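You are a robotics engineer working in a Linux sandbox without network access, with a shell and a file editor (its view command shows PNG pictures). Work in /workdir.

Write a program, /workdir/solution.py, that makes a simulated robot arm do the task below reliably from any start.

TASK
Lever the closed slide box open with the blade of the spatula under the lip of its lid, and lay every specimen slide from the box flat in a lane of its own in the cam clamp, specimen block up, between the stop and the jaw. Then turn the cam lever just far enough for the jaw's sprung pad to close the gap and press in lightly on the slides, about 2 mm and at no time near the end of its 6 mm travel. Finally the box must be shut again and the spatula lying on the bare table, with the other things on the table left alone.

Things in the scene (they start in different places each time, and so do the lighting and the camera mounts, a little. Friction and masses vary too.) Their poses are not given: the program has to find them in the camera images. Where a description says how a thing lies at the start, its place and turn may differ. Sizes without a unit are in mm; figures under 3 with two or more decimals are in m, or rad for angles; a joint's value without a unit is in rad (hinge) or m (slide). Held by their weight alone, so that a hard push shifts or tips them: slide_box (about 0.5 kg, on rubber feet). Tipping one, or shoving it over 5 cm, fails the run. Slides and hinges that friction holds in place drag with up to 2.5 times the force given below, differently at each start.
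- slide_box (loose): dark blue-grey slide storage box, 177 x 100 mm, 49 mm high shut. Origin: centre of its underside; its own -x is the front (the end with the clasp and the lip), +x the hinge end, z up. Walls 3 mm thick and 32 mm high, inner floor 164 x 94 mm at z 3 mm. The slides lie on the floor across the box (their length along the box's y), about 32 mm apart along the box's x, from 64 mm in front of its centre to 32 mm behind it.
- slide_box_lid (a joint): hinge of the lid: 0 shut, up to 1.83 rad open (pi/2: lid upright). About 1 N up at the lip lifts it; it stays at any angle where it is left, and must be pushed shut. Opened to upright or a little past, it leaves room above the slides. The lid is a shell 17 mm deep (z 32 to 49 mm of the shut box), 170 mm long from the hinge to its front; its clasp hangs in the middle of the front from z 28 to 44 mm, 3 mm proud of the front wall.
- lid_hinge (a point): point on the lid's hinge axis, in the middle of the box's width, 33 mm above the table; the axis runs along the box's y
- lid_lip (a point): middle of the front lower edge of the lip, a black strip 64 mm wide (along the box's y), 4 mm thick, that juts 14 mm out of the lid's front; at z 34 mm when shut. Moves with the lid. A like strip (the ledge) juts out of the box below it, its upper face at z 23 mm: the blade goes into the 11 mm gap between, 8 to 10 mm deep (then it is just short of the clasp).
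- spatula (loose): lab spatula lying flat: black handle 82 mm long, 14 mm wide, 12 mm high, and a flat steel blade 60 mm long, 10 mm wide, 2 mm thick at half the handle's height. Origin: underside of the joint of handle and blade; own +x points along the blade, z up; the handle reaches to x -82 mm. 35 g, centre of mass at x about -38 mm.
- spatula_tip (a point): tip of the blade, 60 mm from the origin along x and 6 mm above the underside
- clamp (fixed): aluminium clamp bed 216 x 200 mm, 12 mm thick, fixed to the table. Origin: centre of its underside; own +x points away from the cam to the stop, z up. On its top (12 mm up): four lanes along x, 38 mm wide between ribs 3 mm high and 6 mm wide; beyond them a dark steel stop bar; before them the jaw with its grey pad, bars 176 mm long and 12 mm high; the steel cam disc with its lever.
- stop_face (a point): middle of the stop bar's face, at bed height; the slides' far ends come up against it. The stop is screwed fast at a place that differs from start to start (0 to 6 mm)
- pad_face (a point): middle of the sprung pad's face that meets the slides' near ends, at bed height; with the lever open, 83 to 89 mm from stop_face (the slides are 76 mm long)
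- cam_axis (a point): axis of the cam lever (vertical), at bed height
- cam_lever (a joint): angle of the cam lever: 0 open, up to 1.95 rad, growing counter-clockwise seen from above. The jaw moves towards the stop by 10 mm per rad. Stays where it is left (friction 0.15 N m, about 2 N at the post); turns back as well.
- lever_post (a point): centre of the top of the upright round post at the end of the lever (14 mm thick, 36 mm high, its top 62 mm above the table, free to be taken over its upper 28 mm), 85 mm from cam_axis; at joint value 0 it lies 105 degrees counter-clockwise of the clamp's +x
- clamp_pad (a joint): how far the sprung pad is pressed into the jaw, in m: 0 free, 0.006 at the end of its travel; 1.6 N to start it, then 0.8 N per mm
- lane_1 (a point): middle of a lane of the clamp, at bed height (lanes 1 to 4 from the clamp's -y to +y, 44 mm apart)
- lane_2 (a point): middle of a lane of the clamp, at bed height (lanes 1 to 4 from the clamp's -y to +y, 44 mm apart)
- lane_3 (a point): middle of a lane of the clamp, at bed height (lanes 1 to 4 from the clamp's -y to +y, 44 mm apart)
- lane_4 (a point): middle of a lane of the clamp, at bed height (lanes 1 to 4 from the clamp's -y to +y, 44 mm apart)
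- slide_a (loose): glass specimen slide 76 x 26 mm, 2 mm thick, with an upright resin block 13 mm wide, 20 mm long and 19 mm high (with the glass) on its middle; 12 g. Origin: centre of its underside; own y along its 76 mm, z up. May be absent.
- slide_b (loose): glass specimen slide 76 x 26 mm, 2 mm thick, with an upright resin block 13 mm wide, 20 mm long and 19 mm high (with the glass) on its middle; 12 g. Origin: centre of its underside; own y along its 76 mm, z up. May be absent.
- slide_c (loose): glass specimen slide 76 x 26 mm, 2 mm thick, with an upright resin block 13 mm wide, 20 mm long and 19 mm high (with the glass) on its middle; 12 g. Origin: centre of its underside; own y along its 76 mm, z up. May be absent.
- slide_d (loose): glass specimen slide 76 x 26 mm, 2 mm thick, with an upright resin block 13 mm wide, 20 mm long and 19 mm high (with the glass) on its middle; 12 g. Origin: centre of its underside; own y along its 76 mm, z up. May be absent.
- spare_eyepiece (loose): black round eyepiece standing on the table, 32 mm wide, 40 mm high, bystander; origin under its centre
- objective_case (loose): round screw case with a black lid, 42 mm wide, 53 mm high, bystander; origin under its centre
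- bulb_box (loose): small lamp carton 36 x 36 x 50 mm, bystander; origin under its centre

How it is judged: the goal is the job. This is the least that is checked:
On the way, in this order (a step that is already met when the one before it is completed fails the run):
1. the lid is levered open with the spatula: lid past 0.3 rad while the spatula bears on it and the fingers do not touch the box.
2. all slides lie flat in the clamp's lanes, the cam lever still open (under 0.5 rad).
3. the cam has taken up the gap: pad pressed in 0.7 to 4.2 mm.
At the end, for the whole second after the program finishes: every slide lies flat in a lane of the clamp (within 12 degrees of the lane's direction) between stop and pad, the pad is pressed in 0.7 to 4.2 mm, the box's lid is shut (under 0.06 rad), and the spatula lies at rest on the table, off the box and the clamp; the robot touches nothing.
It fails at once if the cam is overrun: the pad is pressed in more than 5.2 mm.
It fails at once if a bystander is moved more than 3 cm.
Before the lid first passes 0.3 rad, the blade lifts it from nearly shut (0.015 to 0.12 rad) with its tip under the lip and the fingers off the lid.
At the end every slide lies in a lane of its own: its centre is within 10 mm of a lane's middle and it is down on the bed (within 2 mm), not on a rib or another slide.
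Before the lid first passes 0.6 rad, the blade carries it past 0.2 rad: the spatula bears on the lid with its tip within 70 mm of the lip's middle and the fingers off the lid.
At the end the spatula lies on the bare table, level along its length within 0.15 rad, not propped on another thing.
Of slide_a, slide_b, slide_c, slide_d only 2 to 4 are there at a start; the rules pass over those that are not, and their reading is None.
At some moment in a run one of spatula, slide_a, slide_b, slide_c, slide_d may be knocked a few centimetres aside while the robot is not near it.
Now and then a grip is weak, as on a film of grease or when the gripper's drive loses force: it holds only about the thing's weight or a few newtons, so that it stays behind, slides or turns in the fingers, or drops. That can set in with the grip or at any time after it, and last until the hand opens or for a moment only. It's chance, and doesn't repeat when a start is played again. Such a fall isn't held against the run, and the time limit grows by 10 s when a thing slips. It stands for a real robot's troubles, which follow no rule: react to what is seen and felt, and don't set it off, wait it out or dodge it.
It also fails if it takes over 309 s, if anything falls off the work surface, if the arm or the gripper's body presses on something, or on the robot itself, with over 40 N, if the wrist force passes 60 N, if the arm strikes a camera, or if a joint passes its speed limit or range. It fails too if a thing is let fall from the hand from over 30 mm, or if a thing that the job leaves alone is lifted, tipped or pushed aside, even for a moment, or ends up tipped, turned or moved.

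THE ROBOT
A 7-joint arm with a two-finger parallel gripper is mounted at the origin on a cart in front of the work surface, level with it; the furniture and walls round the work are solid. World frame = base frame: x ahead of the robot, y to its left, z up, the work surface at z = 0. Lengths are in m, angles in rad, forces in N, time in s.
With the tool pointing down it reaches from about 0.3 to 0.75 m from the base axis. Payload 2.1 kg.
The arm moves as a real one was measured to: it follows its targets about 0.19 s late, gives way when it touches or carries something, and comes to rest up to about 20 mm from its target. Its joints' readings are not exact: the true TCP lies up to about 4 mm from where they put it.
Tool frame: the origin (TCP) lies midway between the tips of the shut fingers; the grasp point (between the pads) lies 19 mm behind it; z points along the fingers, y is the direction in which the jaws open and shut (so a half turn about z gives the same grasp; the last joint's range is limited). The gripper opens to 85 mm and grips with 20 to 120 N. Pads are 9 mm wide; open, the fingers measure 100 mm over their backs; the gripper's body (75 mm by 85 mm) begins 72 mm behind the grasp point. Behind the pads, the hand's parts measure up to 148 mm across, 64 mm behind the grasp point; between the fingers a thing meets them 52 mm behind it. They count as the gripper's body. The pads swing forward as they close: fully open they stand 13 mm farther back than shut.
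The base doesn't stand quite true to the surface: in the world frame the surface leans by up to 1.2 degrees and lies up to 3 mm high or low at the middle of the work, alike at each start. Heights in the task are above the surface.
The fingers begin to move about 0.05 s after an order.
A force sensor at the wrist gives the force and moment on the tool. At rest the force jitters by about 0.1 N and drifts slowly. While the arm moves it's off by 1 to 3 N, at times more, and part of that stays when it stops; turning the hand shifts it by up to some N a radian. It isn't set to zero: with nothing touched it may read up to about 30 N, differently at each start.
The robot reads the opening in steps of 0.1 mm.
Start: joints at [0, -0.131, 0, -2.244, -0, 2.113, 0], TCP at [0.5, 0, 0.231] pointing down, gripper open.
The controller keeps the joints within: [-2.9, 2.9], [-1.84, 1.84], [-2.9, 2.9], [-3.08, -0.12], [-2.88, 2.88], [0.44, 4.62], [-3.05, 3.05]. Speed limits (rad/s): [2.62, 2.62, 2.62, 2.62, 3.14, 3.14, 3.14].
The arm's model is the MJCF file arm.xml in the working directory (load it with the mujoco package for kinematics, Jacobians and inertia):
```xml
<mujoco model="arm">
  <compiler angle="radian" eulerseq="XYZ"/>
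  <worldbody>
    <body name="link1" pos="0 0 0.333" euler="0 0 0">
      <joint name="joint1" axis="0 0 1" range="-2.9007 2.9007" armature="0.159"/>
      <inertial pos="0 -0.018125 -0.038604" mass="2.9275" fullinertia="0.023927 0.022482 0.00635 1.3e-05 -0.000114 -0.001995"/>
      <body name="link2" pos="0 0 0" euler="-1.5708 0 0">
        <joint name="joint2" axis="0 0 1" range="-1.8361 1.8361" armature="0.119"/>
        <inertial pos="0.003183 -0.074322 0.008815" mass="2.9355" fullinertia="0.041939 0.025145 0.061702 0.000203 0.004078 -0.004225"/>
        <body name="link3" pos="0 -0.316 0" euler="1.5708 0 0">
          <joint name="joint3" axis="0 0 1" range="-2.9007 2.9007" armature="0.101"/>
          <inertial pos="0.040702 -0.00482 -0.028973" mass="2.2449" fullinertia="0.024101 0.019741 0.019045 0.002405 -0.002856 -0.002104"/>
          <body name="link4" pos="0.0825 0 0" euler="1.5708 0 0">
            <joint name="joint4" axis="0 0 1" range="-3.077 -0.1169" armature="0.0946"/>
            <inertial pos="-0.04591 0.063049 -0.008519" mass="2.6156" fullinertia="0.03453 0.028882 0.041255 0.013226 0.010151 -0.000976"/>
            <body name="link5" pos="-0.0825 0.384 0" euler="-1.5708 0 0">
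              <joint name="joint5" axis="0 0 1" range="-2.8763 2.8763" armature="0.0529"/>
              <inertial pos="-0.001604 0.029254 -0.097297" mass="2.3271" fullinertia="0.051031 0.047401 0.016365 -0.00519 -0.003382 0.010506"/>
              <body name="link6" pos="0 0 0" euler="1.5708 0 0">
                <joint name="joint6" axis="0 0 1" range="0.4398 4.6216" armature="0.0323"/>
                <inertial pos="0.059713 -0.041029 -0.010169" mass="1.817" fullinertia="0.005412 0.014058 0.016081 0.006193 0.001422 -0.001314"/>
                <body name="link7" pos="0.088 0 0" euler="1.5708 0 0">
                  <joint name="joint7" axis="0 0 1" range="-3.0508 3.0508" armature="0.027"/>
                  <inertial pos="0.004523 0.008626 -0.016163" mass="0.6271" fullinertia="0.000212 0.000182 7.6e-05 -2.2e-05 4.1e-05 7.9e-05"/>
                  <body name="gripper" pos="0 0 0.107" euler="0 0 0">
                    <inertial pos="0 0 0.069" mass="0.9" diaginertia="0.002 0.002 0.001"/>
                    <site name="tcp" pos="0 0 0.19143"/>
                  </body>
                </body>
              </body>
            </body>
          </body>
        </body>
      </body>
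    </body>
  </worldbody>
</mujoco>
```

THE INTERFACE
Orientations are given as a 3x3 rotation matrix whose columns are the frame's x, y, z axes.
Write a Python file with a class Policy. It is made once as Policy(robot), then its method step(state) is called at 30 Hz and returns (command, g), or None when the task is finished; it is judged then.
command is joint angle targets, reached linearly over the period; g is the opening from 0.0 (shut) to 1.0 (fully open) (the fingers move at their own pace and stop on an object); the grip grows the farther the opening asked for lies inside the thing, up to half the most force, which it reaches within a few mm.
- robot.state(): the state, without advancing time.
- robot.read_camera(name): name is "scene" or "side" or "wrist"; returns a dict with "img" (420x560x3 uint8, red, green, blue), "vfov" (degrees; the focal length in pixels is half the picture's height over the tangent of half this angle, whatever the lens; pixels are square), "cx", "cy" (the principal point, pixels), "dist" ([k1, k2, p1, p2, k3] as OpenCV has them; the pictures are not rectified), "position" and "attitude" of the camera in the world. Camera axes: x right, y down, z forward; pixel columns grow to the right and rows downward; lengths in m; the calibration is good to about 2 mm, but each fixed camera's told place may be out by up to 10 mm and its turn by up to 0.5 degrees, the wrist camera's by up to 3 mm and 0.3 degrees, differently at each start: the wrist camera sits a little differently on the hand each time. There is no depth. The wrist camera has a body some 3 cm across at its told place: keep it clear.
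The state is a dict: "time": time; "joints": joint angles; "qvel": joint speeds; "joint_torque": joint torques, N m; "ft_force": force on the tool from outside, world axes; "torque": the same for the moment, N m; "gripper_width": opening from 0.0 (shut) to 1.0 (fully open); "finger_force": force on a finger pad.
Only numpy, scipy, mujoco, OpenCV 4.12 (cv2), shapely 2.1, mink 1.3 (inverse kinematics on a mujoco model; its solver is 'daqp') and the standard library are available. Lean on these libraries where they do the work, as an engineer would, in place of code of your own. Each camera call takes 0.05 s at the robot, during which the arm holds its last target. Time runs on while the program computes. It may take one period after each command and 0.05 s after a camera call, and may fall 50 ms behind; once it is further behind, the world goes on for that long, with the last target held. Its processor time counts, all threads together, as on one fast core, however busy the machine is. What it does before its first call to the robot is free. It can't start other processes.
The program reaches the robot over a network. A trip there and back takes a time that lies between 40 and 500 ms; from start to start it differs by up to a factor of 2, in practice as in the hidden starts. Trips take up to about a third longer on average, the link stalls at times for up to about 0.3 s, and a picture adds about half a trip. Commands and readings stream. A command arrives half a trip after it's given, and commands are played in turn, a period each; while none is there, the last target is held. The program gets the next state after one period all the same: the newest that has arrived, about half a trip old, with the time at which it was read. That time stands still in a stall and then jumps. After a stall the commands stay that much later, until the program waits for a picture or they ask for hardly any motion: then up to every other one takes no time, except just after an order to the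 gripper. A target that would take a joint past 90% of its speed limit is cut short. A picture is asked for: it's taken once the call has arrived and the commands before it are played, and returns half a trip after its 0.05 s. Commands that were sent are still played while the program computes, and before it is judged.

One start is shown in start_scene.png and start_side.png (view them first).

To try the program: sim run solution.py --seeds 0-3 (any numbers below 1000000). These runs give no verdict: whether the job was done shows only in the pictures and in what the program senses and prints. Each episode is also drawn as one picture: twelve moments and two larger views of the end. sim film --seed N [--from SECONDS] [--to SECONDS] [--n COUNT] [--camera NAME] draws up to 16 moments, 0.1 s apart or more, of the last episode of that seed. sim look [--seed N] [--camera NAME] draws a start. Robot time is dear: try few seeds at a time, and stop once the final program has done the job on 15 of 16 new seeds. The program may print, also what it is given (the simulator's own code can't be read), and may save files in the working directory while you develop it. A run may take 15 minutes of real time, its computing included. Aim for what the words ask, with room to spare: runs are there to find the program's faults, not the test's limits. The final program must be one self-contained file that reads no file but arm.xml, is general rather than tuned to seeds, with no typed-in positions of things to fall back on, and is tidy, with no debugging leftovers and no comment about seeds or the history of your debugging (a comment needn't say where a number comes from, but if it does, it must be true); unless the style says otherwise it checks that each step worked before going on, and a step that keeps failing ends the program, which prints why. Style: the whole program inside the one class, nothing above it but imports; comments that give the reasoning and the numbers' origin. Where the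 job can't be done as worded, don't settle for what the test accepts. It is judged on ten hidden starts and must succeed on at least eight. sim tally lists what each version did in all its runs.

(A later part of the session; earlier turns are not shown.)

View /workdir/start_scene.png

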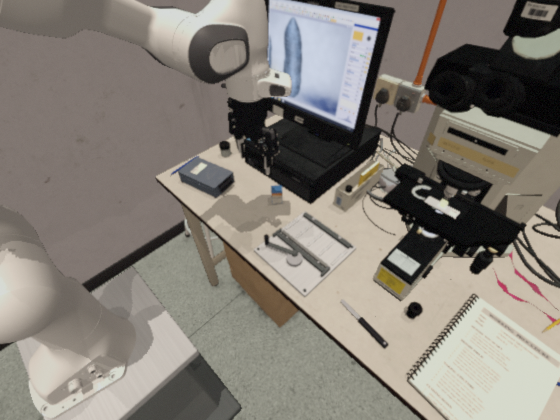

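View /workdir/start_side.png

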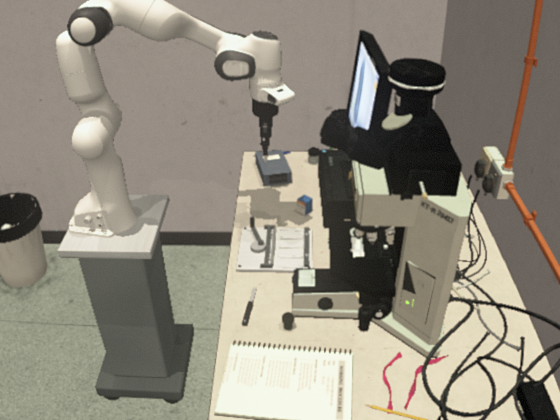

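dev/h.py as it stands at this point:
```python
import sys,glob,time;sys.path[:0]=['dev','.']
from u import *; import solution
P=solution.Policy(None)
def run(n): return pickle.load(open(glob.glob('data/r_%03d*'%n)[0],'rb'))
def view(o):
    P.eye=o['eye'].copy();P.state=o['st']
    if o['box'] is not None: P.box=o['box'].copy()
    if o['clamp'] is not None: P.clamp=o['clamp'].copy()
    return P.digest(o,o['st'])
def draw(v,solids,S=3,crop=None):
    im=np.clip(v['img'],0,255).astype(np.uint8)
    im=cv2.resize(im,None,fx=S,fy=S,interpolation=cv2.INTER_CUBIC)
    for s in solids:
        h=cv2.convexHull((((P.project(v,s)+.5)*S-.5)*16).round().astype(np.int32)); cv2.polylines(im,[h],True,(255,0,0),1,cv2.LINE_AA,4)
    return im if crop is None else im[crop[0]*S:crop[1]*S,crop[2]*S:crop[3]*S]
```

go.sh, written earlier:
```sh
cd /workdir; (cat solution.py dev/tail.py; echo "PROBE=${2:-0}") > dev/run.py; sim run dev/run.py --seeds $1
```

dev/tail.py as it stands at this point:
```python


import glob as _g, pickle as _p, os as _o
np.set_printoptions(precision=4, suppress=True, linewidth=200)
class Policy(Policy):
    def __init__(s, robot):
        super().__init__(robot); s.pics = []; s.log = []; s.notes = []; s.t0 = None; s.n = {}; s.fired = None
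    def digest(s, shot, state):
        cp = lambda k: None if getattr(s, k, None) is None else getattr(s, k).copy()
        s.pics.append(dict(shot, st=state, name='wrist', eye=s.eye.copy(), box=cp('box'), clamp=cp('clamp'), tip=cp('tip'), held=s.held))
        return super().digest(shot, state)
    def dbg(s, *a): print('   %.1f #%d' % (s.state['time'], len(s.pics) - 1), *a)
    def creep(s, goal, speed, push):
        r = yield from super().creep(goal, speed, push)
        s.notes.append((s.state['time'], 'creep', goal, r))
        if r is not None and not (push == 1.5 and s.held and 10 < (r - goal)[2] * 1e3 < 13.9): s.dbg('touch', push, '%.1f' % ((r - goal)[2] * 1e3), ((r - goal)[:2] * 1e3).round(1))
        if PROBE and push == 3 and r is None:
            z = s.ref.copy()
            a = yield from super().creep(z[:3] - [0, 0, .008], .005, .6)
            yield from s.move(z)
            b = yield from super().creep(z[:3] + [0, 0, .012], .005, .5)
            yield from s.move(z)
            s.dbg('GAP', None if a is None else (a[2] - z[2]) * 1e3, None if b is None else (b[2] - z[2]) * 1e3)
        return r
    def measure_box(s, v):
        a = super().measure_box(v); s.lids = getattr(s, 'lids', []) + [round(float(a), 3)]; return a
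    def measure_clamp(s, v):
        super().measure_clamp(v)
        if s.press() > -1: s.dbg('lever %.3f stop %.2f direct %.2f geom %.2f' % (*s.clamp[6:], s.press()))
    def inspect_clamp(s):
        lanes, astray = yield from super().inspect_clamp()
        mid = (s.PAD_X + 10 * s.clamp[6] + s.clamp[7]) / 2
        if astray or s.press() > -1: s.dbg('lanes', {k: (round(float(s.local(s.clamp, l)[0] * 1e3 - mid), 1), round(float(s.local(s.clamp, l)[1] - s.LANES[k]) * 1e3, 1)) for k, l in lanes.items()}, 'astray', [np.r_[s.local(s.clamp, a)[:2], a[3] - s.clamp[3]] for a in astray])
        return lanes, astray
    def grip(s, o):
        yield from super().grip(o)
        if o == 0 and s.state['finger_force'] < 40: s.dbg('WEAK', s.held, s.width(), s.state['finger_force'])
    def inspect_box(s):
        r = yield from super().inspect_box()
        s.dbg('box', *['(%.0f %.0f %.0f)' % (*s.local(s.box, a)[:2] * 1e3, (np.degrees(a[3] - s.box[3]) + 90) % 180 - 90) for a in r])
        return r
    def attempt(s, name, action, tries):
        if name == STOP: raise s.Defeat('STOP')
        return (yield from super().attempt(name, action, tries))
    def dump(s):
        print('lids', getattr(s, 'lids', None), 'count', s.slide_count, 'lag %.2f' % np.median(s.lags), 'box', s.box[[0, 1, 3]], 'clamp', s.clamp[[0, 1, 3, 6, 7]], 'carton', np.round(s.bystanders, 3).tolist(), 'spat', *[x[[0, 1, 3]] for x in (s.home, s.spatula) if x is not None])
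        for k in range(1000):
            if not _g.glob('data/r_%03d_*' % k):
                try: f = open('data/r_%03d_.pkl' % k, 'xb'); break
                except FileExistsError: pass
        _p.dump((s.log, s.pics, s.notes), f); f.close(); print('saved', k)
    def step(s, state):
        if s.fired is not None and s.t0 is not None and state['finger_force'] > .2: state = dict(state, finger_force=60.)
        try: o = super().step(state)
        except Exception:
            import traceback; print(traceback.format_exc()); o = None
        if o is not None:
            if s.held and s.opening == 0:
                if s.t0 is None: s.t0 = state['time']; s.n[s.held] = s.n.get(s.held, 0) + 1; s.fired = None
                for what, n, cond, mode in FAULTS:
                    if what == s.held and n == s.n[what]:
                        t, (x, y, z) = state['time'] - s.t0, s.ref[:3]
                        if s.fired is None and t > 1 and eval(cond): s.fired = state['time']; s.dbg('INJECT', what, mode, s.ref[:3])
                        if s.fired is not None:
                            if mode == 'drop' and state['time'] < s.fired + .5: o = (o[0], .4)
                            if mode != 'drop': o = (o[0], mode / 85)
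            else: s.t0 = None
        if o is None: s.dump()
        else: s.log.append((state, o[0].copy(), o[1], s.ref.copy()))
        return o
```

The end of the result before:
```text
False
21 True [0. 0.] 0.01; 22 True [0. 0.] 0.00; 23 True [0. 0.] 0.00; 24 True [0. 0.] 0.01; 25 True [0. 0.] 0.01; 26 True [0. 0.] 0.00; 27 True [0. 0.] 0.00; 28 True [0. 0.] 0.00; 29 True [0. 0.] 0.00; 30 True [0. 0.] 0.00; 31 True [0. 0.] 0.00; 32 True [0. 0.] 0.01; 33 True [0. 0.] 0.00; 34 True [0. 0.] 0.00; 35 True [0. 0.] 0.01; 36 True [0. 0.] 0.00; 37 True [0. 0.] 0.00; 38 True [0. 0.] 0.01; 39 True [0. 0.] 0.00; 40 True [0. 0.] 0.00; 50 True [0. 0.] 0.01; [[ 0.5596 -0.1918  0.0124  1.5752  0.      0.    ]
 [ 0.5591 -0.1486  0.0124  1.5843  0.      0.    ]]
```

```bash
cd /workdir && sim run solution.py --seeds 200-203 | grep -v "laid in"
```

```text
seed 200: ran (190.23 s, 8.21 s of it while the program computed)
  peaks (forces smoothed over 0.04 s; joint_speed as a share of its limit): {'wrist_N': 9.99, 'joint_speed': 0.66}
  printed:
      45.9 s  lid open at 1.72 rad
     165.7 s  4 slides clamped, pad pressed in 1.9 mm
     180.8 s  lid shut at 0.012 rad
     188.4 s  done
seed 201: ran (215.43 s, 7.12 s of it while the program computed)
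  peaks (forces smoothed over 0.04 s; joint_speed as a share of its limit): {'wrist_N': 7.74, 'joint_speed': 0.66}
  printed:
      21.8 s  opening the box: the spatula is not in the hand
      60.3 s  lid open at 1.73 rad
     190.2 s  4 slides clamped, pad pressed in 1.9 mm
     205.6 s  lid shut at 0.005 rad
     213.9 s  done
seed 202: ran (227.94 s, 9.7 s of it while the program computed)
  peaks (forces smoothed over 0.04 s; joint_speed as a share of its limit): {'wrist_N': 10.98, 'joint_speed': 0.66}
  printed:
      22.0 s  opening the box: the spatula is not in the hand
      58.4 s  lid open at 1.70 rad
     179.6 s  4 slides clamped, pad pressed in 1.9 mm
     194.7 s  lid shut at 0.001 rad
     209.7 s  checking the spatula: the spatula was not on the bare table, so it is laid down afresh
     226.4 s  done
seed 203: ran (184.42 s, 7.66 s of it while the program computed)
  peaks (forces smoothed over 0.04 s; joint_speed as a share of its limit): {'wrist_N': 9.9, 'joint_speed': 0.66}
  printed:
      21.7 s  opening the box: the spatula is not in the hand
      58.0 s  lid open at 1.74 rad
     158.8 s  3 slides clamped, pad pressed in 2.1 mm
     174.0 s  lid shut at 0.011 rad
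     182.7 s  done
seed 200 drawn, picture: /workdir/pics/film_59_200.png
seed 201 drawn, picture: /workdir/pics/film_59_201.png
seed 202 drawn, picture: /workdir/pics/film_59_202.png
seed 203 drawn, picture: /workdir/pics/film_59_203.png
4 run
```

```bash
cd /workdir && sim film --seed 201 --from 18.5 --to 22.2 --n 12 --camera wrist; python - <<'E'
import sys;sys.path.insert(0,'dev')
from h import *
for n,a,b in((46,19.3,22.2),(47,19.6,22.2),(48,19,21.5)):
    print(n,' '.join('%.2f:z%.1f/w%.1f/f%.1f/Fz%.1f'%(st['time'],P.hand(st['joints'])[2,3]*1e3,st['gripper_width']*85,st['finger_force'],st['ft_force'][2]) for st,c,op,ref in run(n)[0][::3] if a<st['time']<b))
E
ls -t pics | head -1
```

```text
picture: /workdir/pics/part_5_201.png
46 19.36:z7.1/w24.0/f0.0/Fz6.8 19.47:z7.1/w24.0/f0.0/Fz6.9 19.57:z7.1/w24.0/f0.0/Fz7.0 19.67:z7.2/w24.0/f0.0/Fz7.0 19.77:z7.5/w24.0/f0.0/Fz7.0 19.87:z7.7/w24.0/f0.0/Fz6.9 19.97:z7.8/w24.0/f0.0/Fz6.8 19.99:z7.8/w24.0/f0.0/Fz6.9 20.17:z7.9/w12.3/f30.8/Fz13.1 20.27:z8.6/w10.1/f57.6/Fz6.8 20.36:z8.6/w9.9/f59.3/Fz7.2 20.47:z8.2/w13.8/f2.1/Fz7.3 20.56:z8.1/w13.9/f1.2/Fz6.7 20.66:z9.3/w13.9/f1.1/Fz5.6 20.77:z15.6/w13.9/f0.5/Fz5.8 20.87:z27.0/w0.3/f0.0/Fz6.0 20.97:z42.0/w0.0/f0.0/Fz6.6 21.07:z58.1/w0.0/f0.0/Fz7.1 21.17:z72.3/w0.0/f0.0/Fz7.7 21.27:z82.4/w0.0/f0.0/Fz7.6 21.37:z87.5/w0.0/f0.0/Fz7.6 21.47:z88.8/w0.0/f0.0/Fz7.1 21.57:z89.2/w0.0/f0.0/Fz7.2 21.58:z89.2/w0.0/f0.0/Fz7.1 21.77:z89.5/w0.0/f0.0/Fz7.1 22.08:z89.4/w0.0/f0.0/Fz7.1 22.18:z89.5/w0.0/f0.0/Fz7.1
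47 19.70:z4.2/w24.0/f0.0/Fz-4.3 19.81:z4.2/w24.0/f0.0/Fz-4.6 19.91:z4.2/w24.0/f0.0/Fz-4.6 20.01:z4.3/w24.0/f0.0/Fz-4.8 20.10:z4.5/w24.0/f0.0/Fz-4.6 20.21:z4.9/w24.0/f0.0/Fz-4.4 20.29:z5.1/w24.0/f0.0/Fz-4.4 20.40:z5.1/w24.0/f0.0/Fz-4.5 20.51:z5.1/w12.1/f26.3/Fz4.4 20.60:z5.5/w10.1/f60.5/Fz-4.5 20.71:z5.4/w10.1/f60.5/Fz-3.8 20.80:z5.3/w12.6/f20.5/Fz-4.5 20.91:z5.7/w12.6/f20.5/Fz-4.9 21.00:z8.4/w12.6/f20.5/Fz-5.3 21.10:z16.3/w12.6/f20.5/Fz-5.7 21.20:z29.3/w12.6/f20.5/Fz-5.2 21.30:z45.4/w12.4/f21.6/Fz-5.1 21.40:z61.7/w12.4/f21.8/Fz-3.8 21.50:z75.3/w12.4/f21.8/Fz-4.2 21.61:z84.6/w12.4/f21.8/Fz-3.9 21.71:z88.0/w12.4/f21.8/Fz-4.3 21.81:z88.8/w12.4/f21.8/Fz-4.8 21.90:z89.2/w12.4/f21.8/Fz-4.7 22.19:z89.4/w12.4/f21.8/Fz-4.7
48 19.05:z4.8/w24.0/f0.0/Fz5.1 19.15:z4.8/w24.0/f0.0/Fz5.0 19.24:z4.8/w24.0/f0.0/Fz5.0 19.34:z5.0/w24.0/f0.0/Fz5.1 19.45:z5.3/w24.0/f0.0/Fz5.0 19.54:z5.5/w24.0/f0.0/Fz5.1 19.65:z5.5/w24.0/f0.0/Fz5.1 19.74:z5.5/w20.5/f0.0/Fz5.1 19.85:z6.0/w10.1/f60.4/Fz4.9 19.95:z5.8/w10.1/f60.5/Fz5.4 20.05:z5.9/w10.1/f60.5/Fz5.5 20.15:z5.9/w10.1/f60.4/Fz4.5 20.24:z6.8/w10.1/f60.4/Fz3.9 20.34:z11.8/w10.1/f60.4/Fz3.7 20.45:z23.5/w10.1/f60.4/Fz3.6 20.54:z37.2/w10.1/f60.4/Fz4.5 20.65:z55.1/w10.1/f60.4/Fz5.6 20.75:z70.1/w10.1/f60.4/Fz5.1 20.85:z80.9/w10.1/f60.4/Fz5.5 20.94:z86.3/w10.1/f60.4/Fz5.2 21.04:z88.1/w10.1/f60.4/Fz4.5 21.14:z88.6/w10.1/f60.4/Fz4.2 21.46:z89.0/w10.1/f60.4/Fz4.5
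part_5_201.png
```

View /workdir/pics/part_5_201.png

```bash
cd /workdir && sim film --seed 203 --from 19 --to 21.8 --n 12 --camera wrist; sim film --seed 202 --from 19 --to 21.8 --n 12 --camera wrist; python - <<'E'
import cv2,numpy as np
cv2.imwrite('m.png',np.vstack([cv2.imread('pics/part_6_203.png'),cv2.imread('pics/part_7_202.png')]))
E
```

View /workdir/m.png

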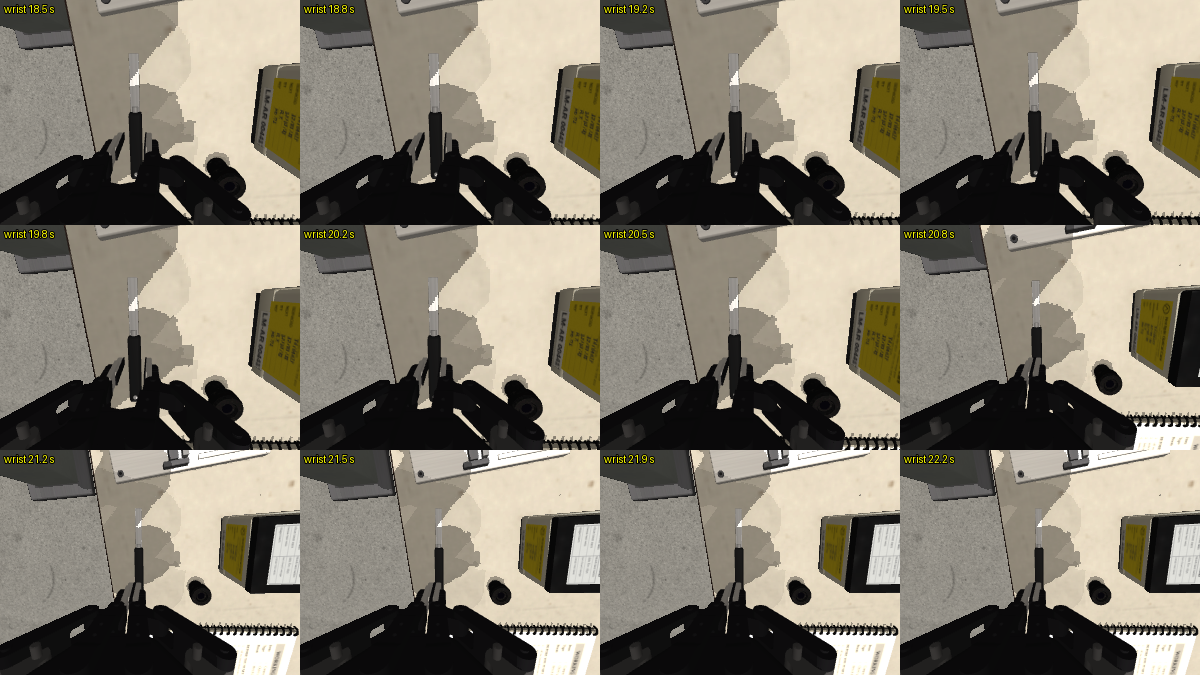

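```text
picture: /workdir/pics/part_6_203.png
picture: /workdir/pics/part_7_202.png
```

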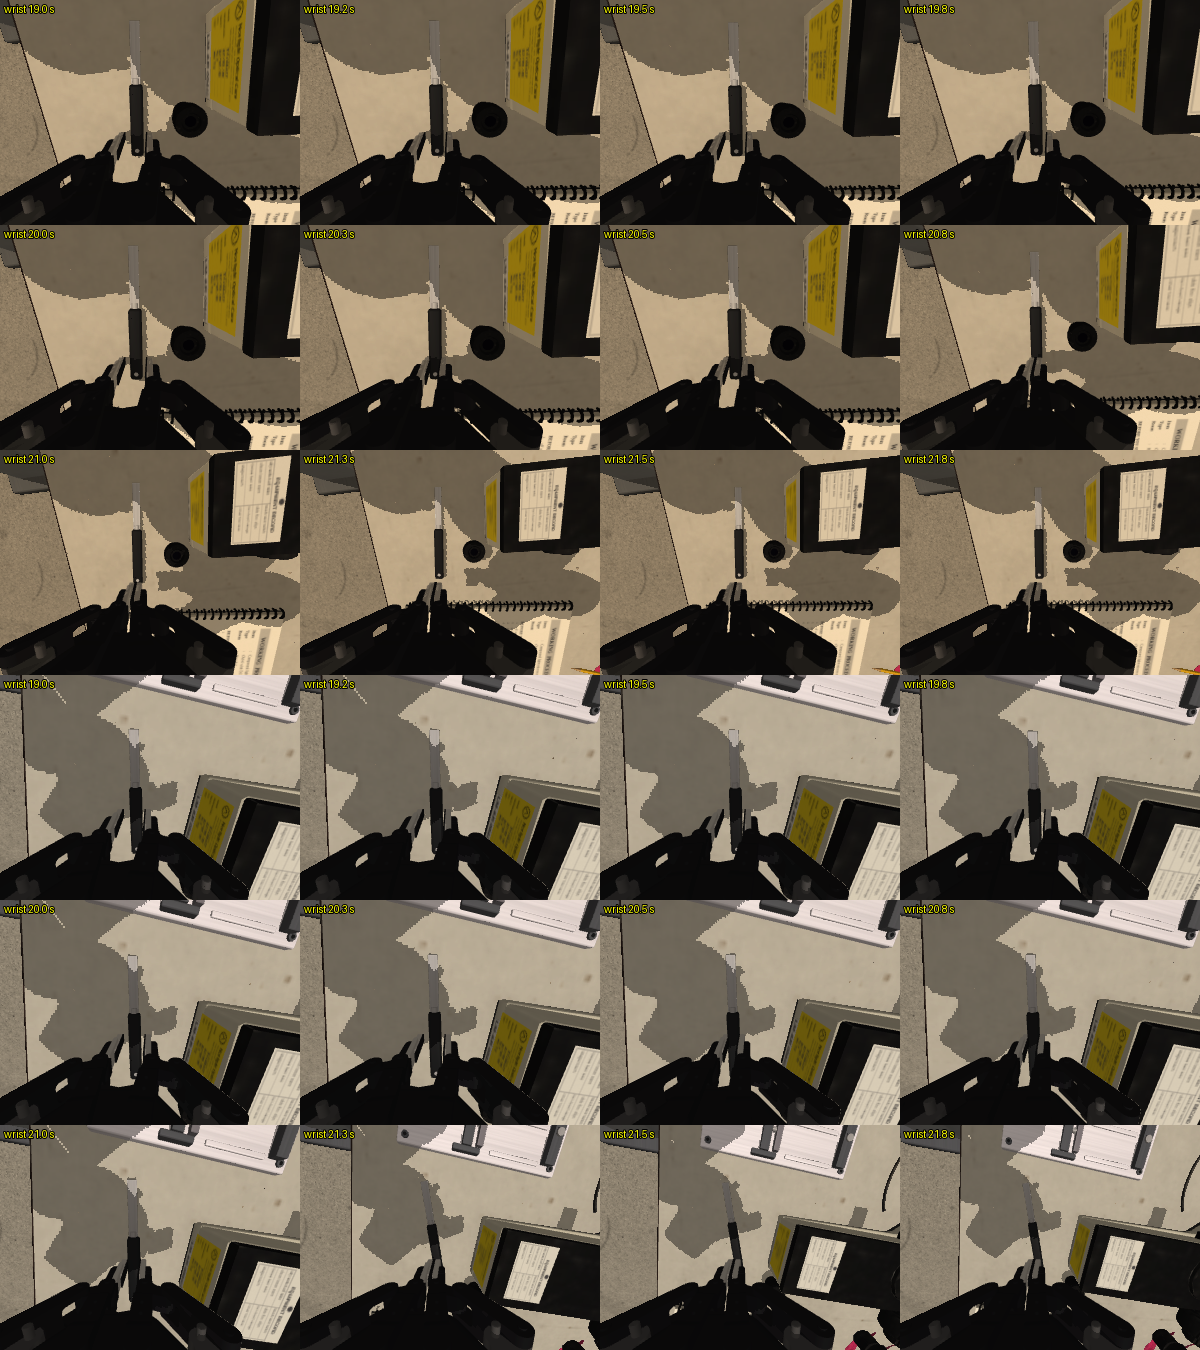

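```bash
cd /workdir && sim run solution.py --seeds 204-209 | grep -v "laid in"; sim tally | tail -1
```

```text
seed 204: ran (166.28 s, 7.98 s of it while the program computed)
  peaks (forces smoothed over 0.04 s; joint_speed as a share of its limit): {'wrist_N': 8.95, 'joint_speed': 0.66}
  printed:
      45.4 s  lid open at 1.73 rad
     141.9 s  3 slides clamped, pad pressed in 2.0 mm
     156.5 s  lid shut at 0.007 rad
     164.6 s  done
seed 205: ran (167.23 s, 6.38 s of it while the program computed)
  peaks (forces smoothed over 0.04 s; joint_speed as a share of its limit): {'wrist_N': 9.69, 'joint_speed': 0.66}
  printed:
      45.9 s  lid open at 1.71 rad
     142.6 s  3 slides clamped, pad pressed in 2.2 mm
     157.9 s  lid shut at 0.006 rad
     165.8 s  done
seed 206: ran (152.04 s, 6.3 s of it while the program computed)
  peaks (forces smoothed over 0.04 s; joint_speed as a share of its limit): {'wrist_N': 8.39, 'joint_speed': 0.66}
  printed:
      46.4 s  lid open at 1.75 rad
     127.2 s  2 slides clamped, pad pressed in 2.0 mm
     142.2 s  lid shut at 0.003 rad
     150.5 s  done
seed 207: ran (202.05 s, 12.48 s of it while the program computed)
  peaks (forces smoothed over 0.04 s; joint_speed as a share of its limit): {'wrist_N': 6.46, 'joint_speed': 0.66}
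  printed:
      45.8 s  lid open at 1.73 rad
      66.2 s  clamping the slides: the fingers, 0.0 mm apart, do not hold a slide by its ends
     143.8 s  clamping the slides: a slide has left its lane
     169.6 s  3 slides clamped, pad pressed in 1.8 mm
     184.5 s  lid shut at 0.010 rad
     200.5 s  3 slides clamped, pad pressed in 1.9 mm
     200.5 s  done
seed 208: ran (166.42 s, 5.08 s of it while the program computed)
  peaks (forces smoothed over 0.04 s; joint_speed as a share of its limit): {'wrist_N': 9.19, 'joint_speed': 0.66}
  printed:
      48.1 s  lid open at 1.69 rad
     142.9 s  3 slides clamped, pad pressed in 1.9 mm
     158.0 s  lid shut at 0.004 rad
     164.9 s  done
seed 209: ran (208.69 s, 7.47 s of it while the program computed)
  peaks (forces smoothed over 0.04 s; joint_speed as a share of its limit): {'wrist_N': 8.22, 'joint_speed': 0.66}
  printed:
      50.7 s  lid open at 1.69 rad
     167.8 s  4 slides clamped, pad pressed in 1.9 mm
     181.3 s  shutting the box: the lid is still at 1.62 rad
     194.2 s  shutting the box: the lid is still at 1.71 rad
     207.1 s  shutting the box: the lid is still at 1.80 rad
     207.1 s  giving up: shutting the box failed 3 times, last because the lid is still at 1.80 rad
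seed 204 drawn, picture: /workdir/pics/film_65_204.png
seed 205 drawn, picture: /workdir/pics/film_65_205.png
seed 206 drawn, picture: /workdir/pics/film_65_206.png
seed 207 drawn, picture: /workdir/pics/film_65_207.png
seed 208 drawn, picture: /workdir/pics/film_65_208.png
seed 209 drawn, picture: /workdir/pics/film_65_209.png
6 run
version 21, solution.py as it stands: 10 runs, on seeds 200-209; peak wrist force 11 N, highest fall 15 mm, largest shift of a thing to be left alone 0 mm
```

View /workdir/pics/film_65_209.png

```bash
cd /workdir && sim film --seed 209 --from 171 --to 182 --n 12 --camera wrist; sim film --seed 207 --from 135 --to 200 --n 16 --camera wrist; python - <<'E'
import cv2,numpy as np
cv2.imwrite('m.png',np.vstack([cv2.imread('pics/part_8_209.png'),cv2.imread('pics/part_9_207.png')]))
E
```

View /workdir/m.png

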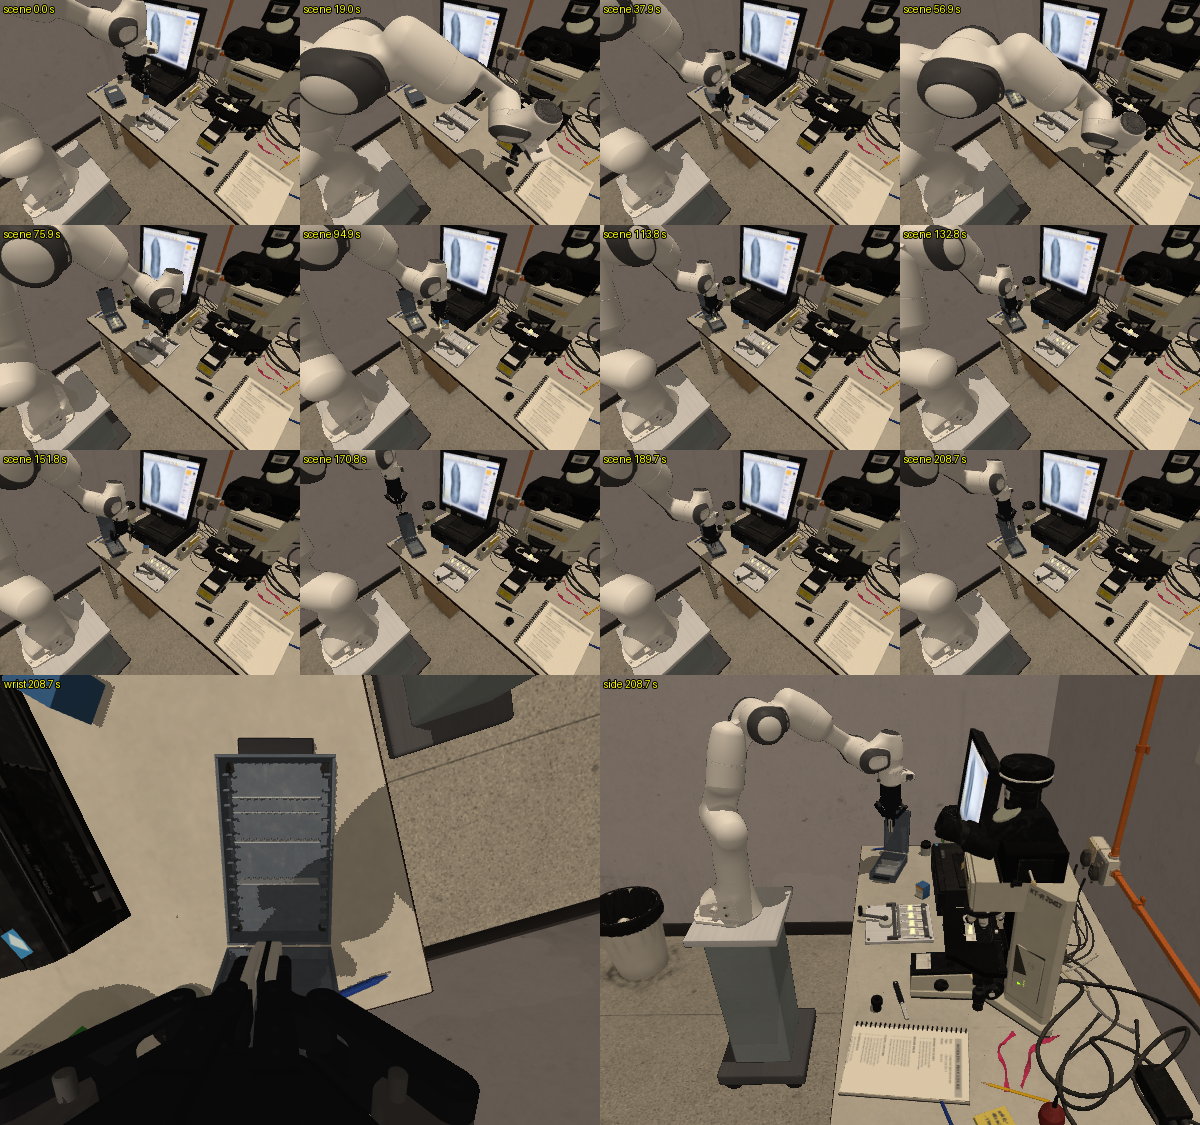

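```text
picture: /workdir/pics/part_8_209.png
picture: /workdir/pics/part_9_207.png
```

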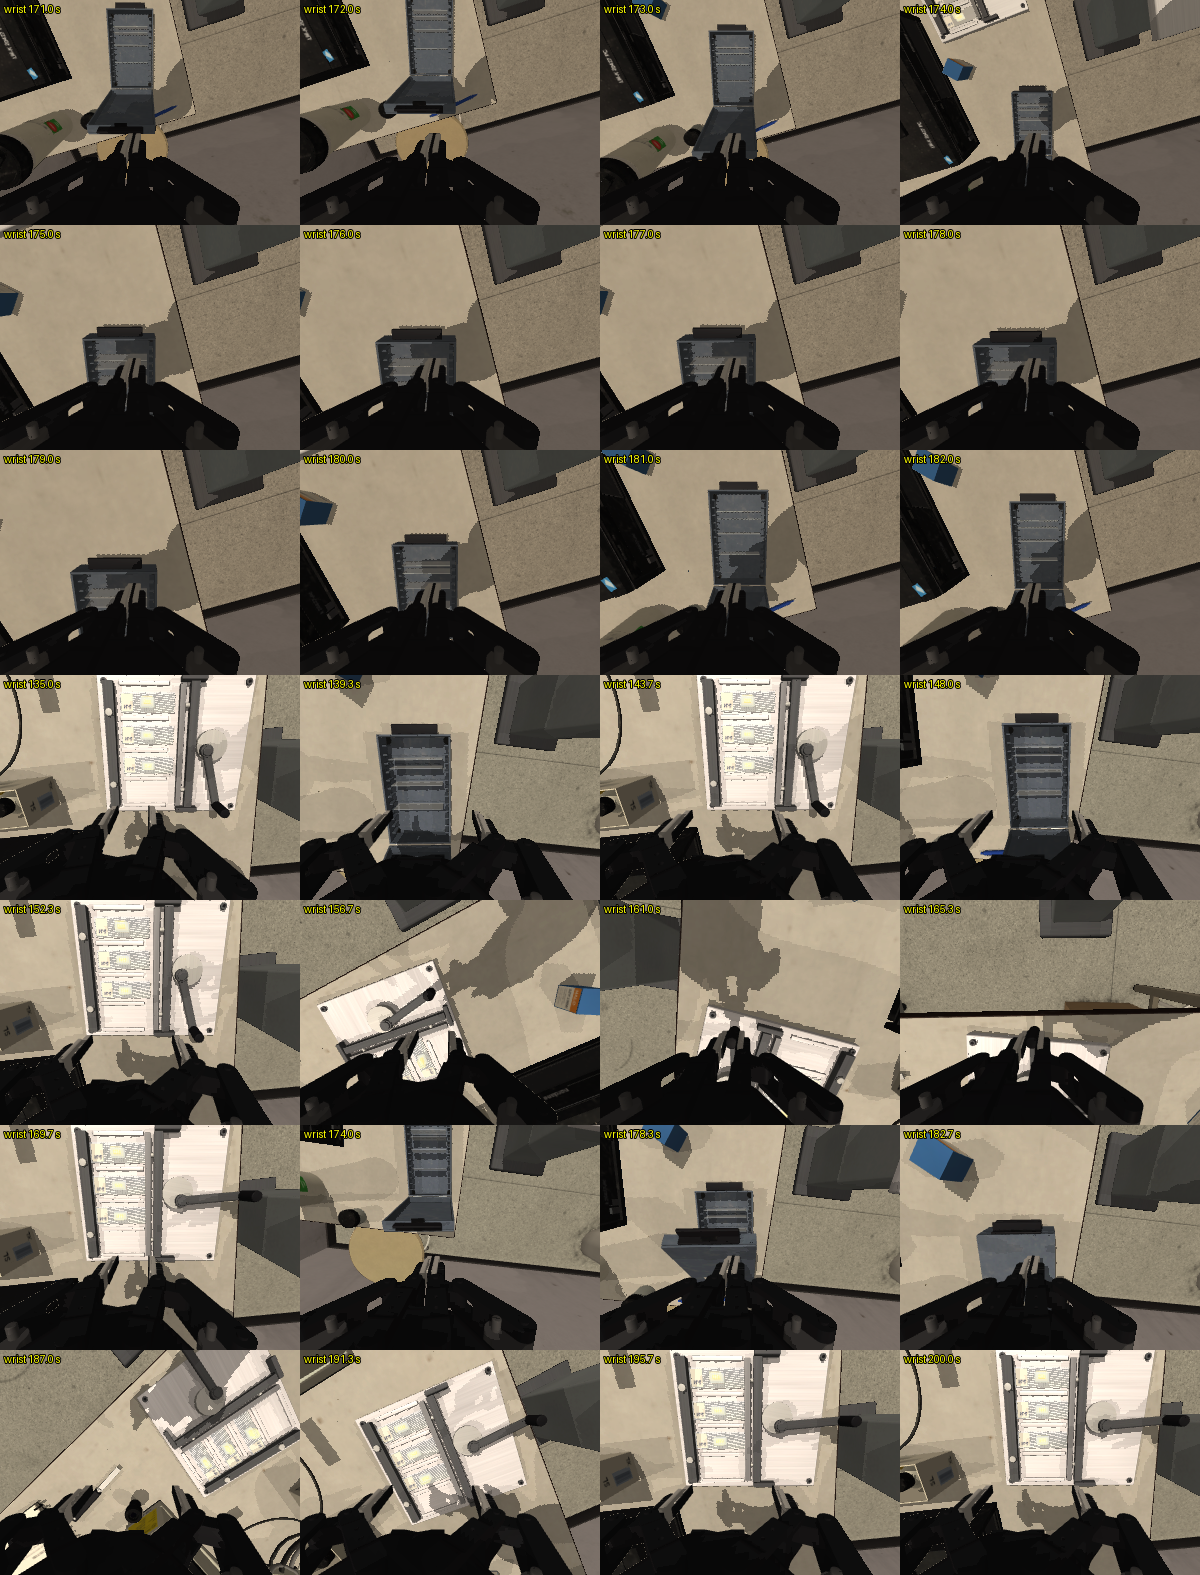

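```bash
cd /workdir && sed -i "s/        if name == STOP: raise s.Defeat('STOP')/        if name == STOP: raise s.Defeat('STOP')\n        if STOP == 'skip' and ('clamp' in name or 'checking' in name): return/" dev/tail.py && (sh dev/go.sh 209 "" a skip > a.txt 2>&1 & sleep 1; sh dev/go.sh 207 "" b "shutting the box" > b.txt 2>&1; wait); cat a.txt b.txt | cut -c1-220
```

```text
seed 209: ran (102.62 s, 3.43 s of it while the program computed)
  peaks (forces smoothed over 0.04 s; joint_speed as a share of its limit): {'wrist_N': 5.81, 'joint_speed': 0.66}
  printed:
       22.3 #4 touch 1.5 16.9 [-1.4  0.8]
       33.8 #6 touch 1.2 9.2 [0.1 0.3]
      49.3 s  lid open at 1.60 rad
      74.8 s  shutting the box: the lid is still at 1.80 rad
      87.9 s  shutting the box: the lid is still at 1.81 rad
     101.0 s  shutting the box: the lid is still at 1.81 rad
     101.0 s  giving up: shutting the box failed 3 times, last because the lid is still at 1.81 rad
    lids [-0.004, 0.154, 0.388, 0.981, 1.6, -0.027, 1.804, -0.004, 1.805, 0.013, 1.805] count 0 lag 0.26 box [0.5089 0.2647 1.2705] clamp [ 0.5415 -0.0906  0.0315  0.1473 80.1511] carton [[0.626, 0.084], [0.48, -0.468]] 
    saved 51
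seed 209 drawn, picture: /workdir/pics/film_66_209.png
1 run
seed 207: ran (143.17 s, 5.2 s of it while the program computed)
  peaks (forces smoothed over 0.04 s; joint_speed as a share of its limit): {'wrist_N': 6.36, 'joint_speed': 0.66}
  printed:
       18.2 #4 touch 1.5 15.3 [-1.1  1.3]
       29.3 #6 touch 1.2 13.9 [ 0.  -1.4]
      46.2 s  lid open at 1.73 rad
       60.5 #12 box (-63 -0 0) (-6 2 -2) (21 9 -1)
       75.3 #14 touch 1.5 9.6 [-0.2 -0.1]
      77.1 s  slide laid in lane 1
       81.7 #16 box (-6 2 -2) (21 9 -1)
      97.7 s  slide laid in lane 2
       102.2 #20 box (21 9 -1)
       116.5 #22 touch 1.5 8.9 [-0.2  0.3]
     118.3 s  slide laid in lane 3
       124.0 #25 box
       141.5 #27 lever 1.401 stop 84.54 direct 1.93 geom 1.77
       141.5 #27 lanes {2: (-0.9, 1.1), 1: (-1.1, 1.2), 0: (-0.4, 1.6)} astray []
     141.5 s  3 slides clamped, pad pressed in 1.8 mm
     141.5 s  giving up: STOP
    lids [-0.001, 0.192, 0.432, 0.994, 1.733] count 3 lag 0.22 box [0.4748 0.2788 1.691 ] clamp [ 0.5301 -0.1674 -0.1098  1.401  84.5403] carton [[0.58, 0.112], [0.548, -0.392]] spat [ 0.4854 -0.4218  1.674 ] [ 0.4828 -0
    saved 52
seed 207 drawn, picture: /workdir/pics/film_67_207.png
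1 run
```

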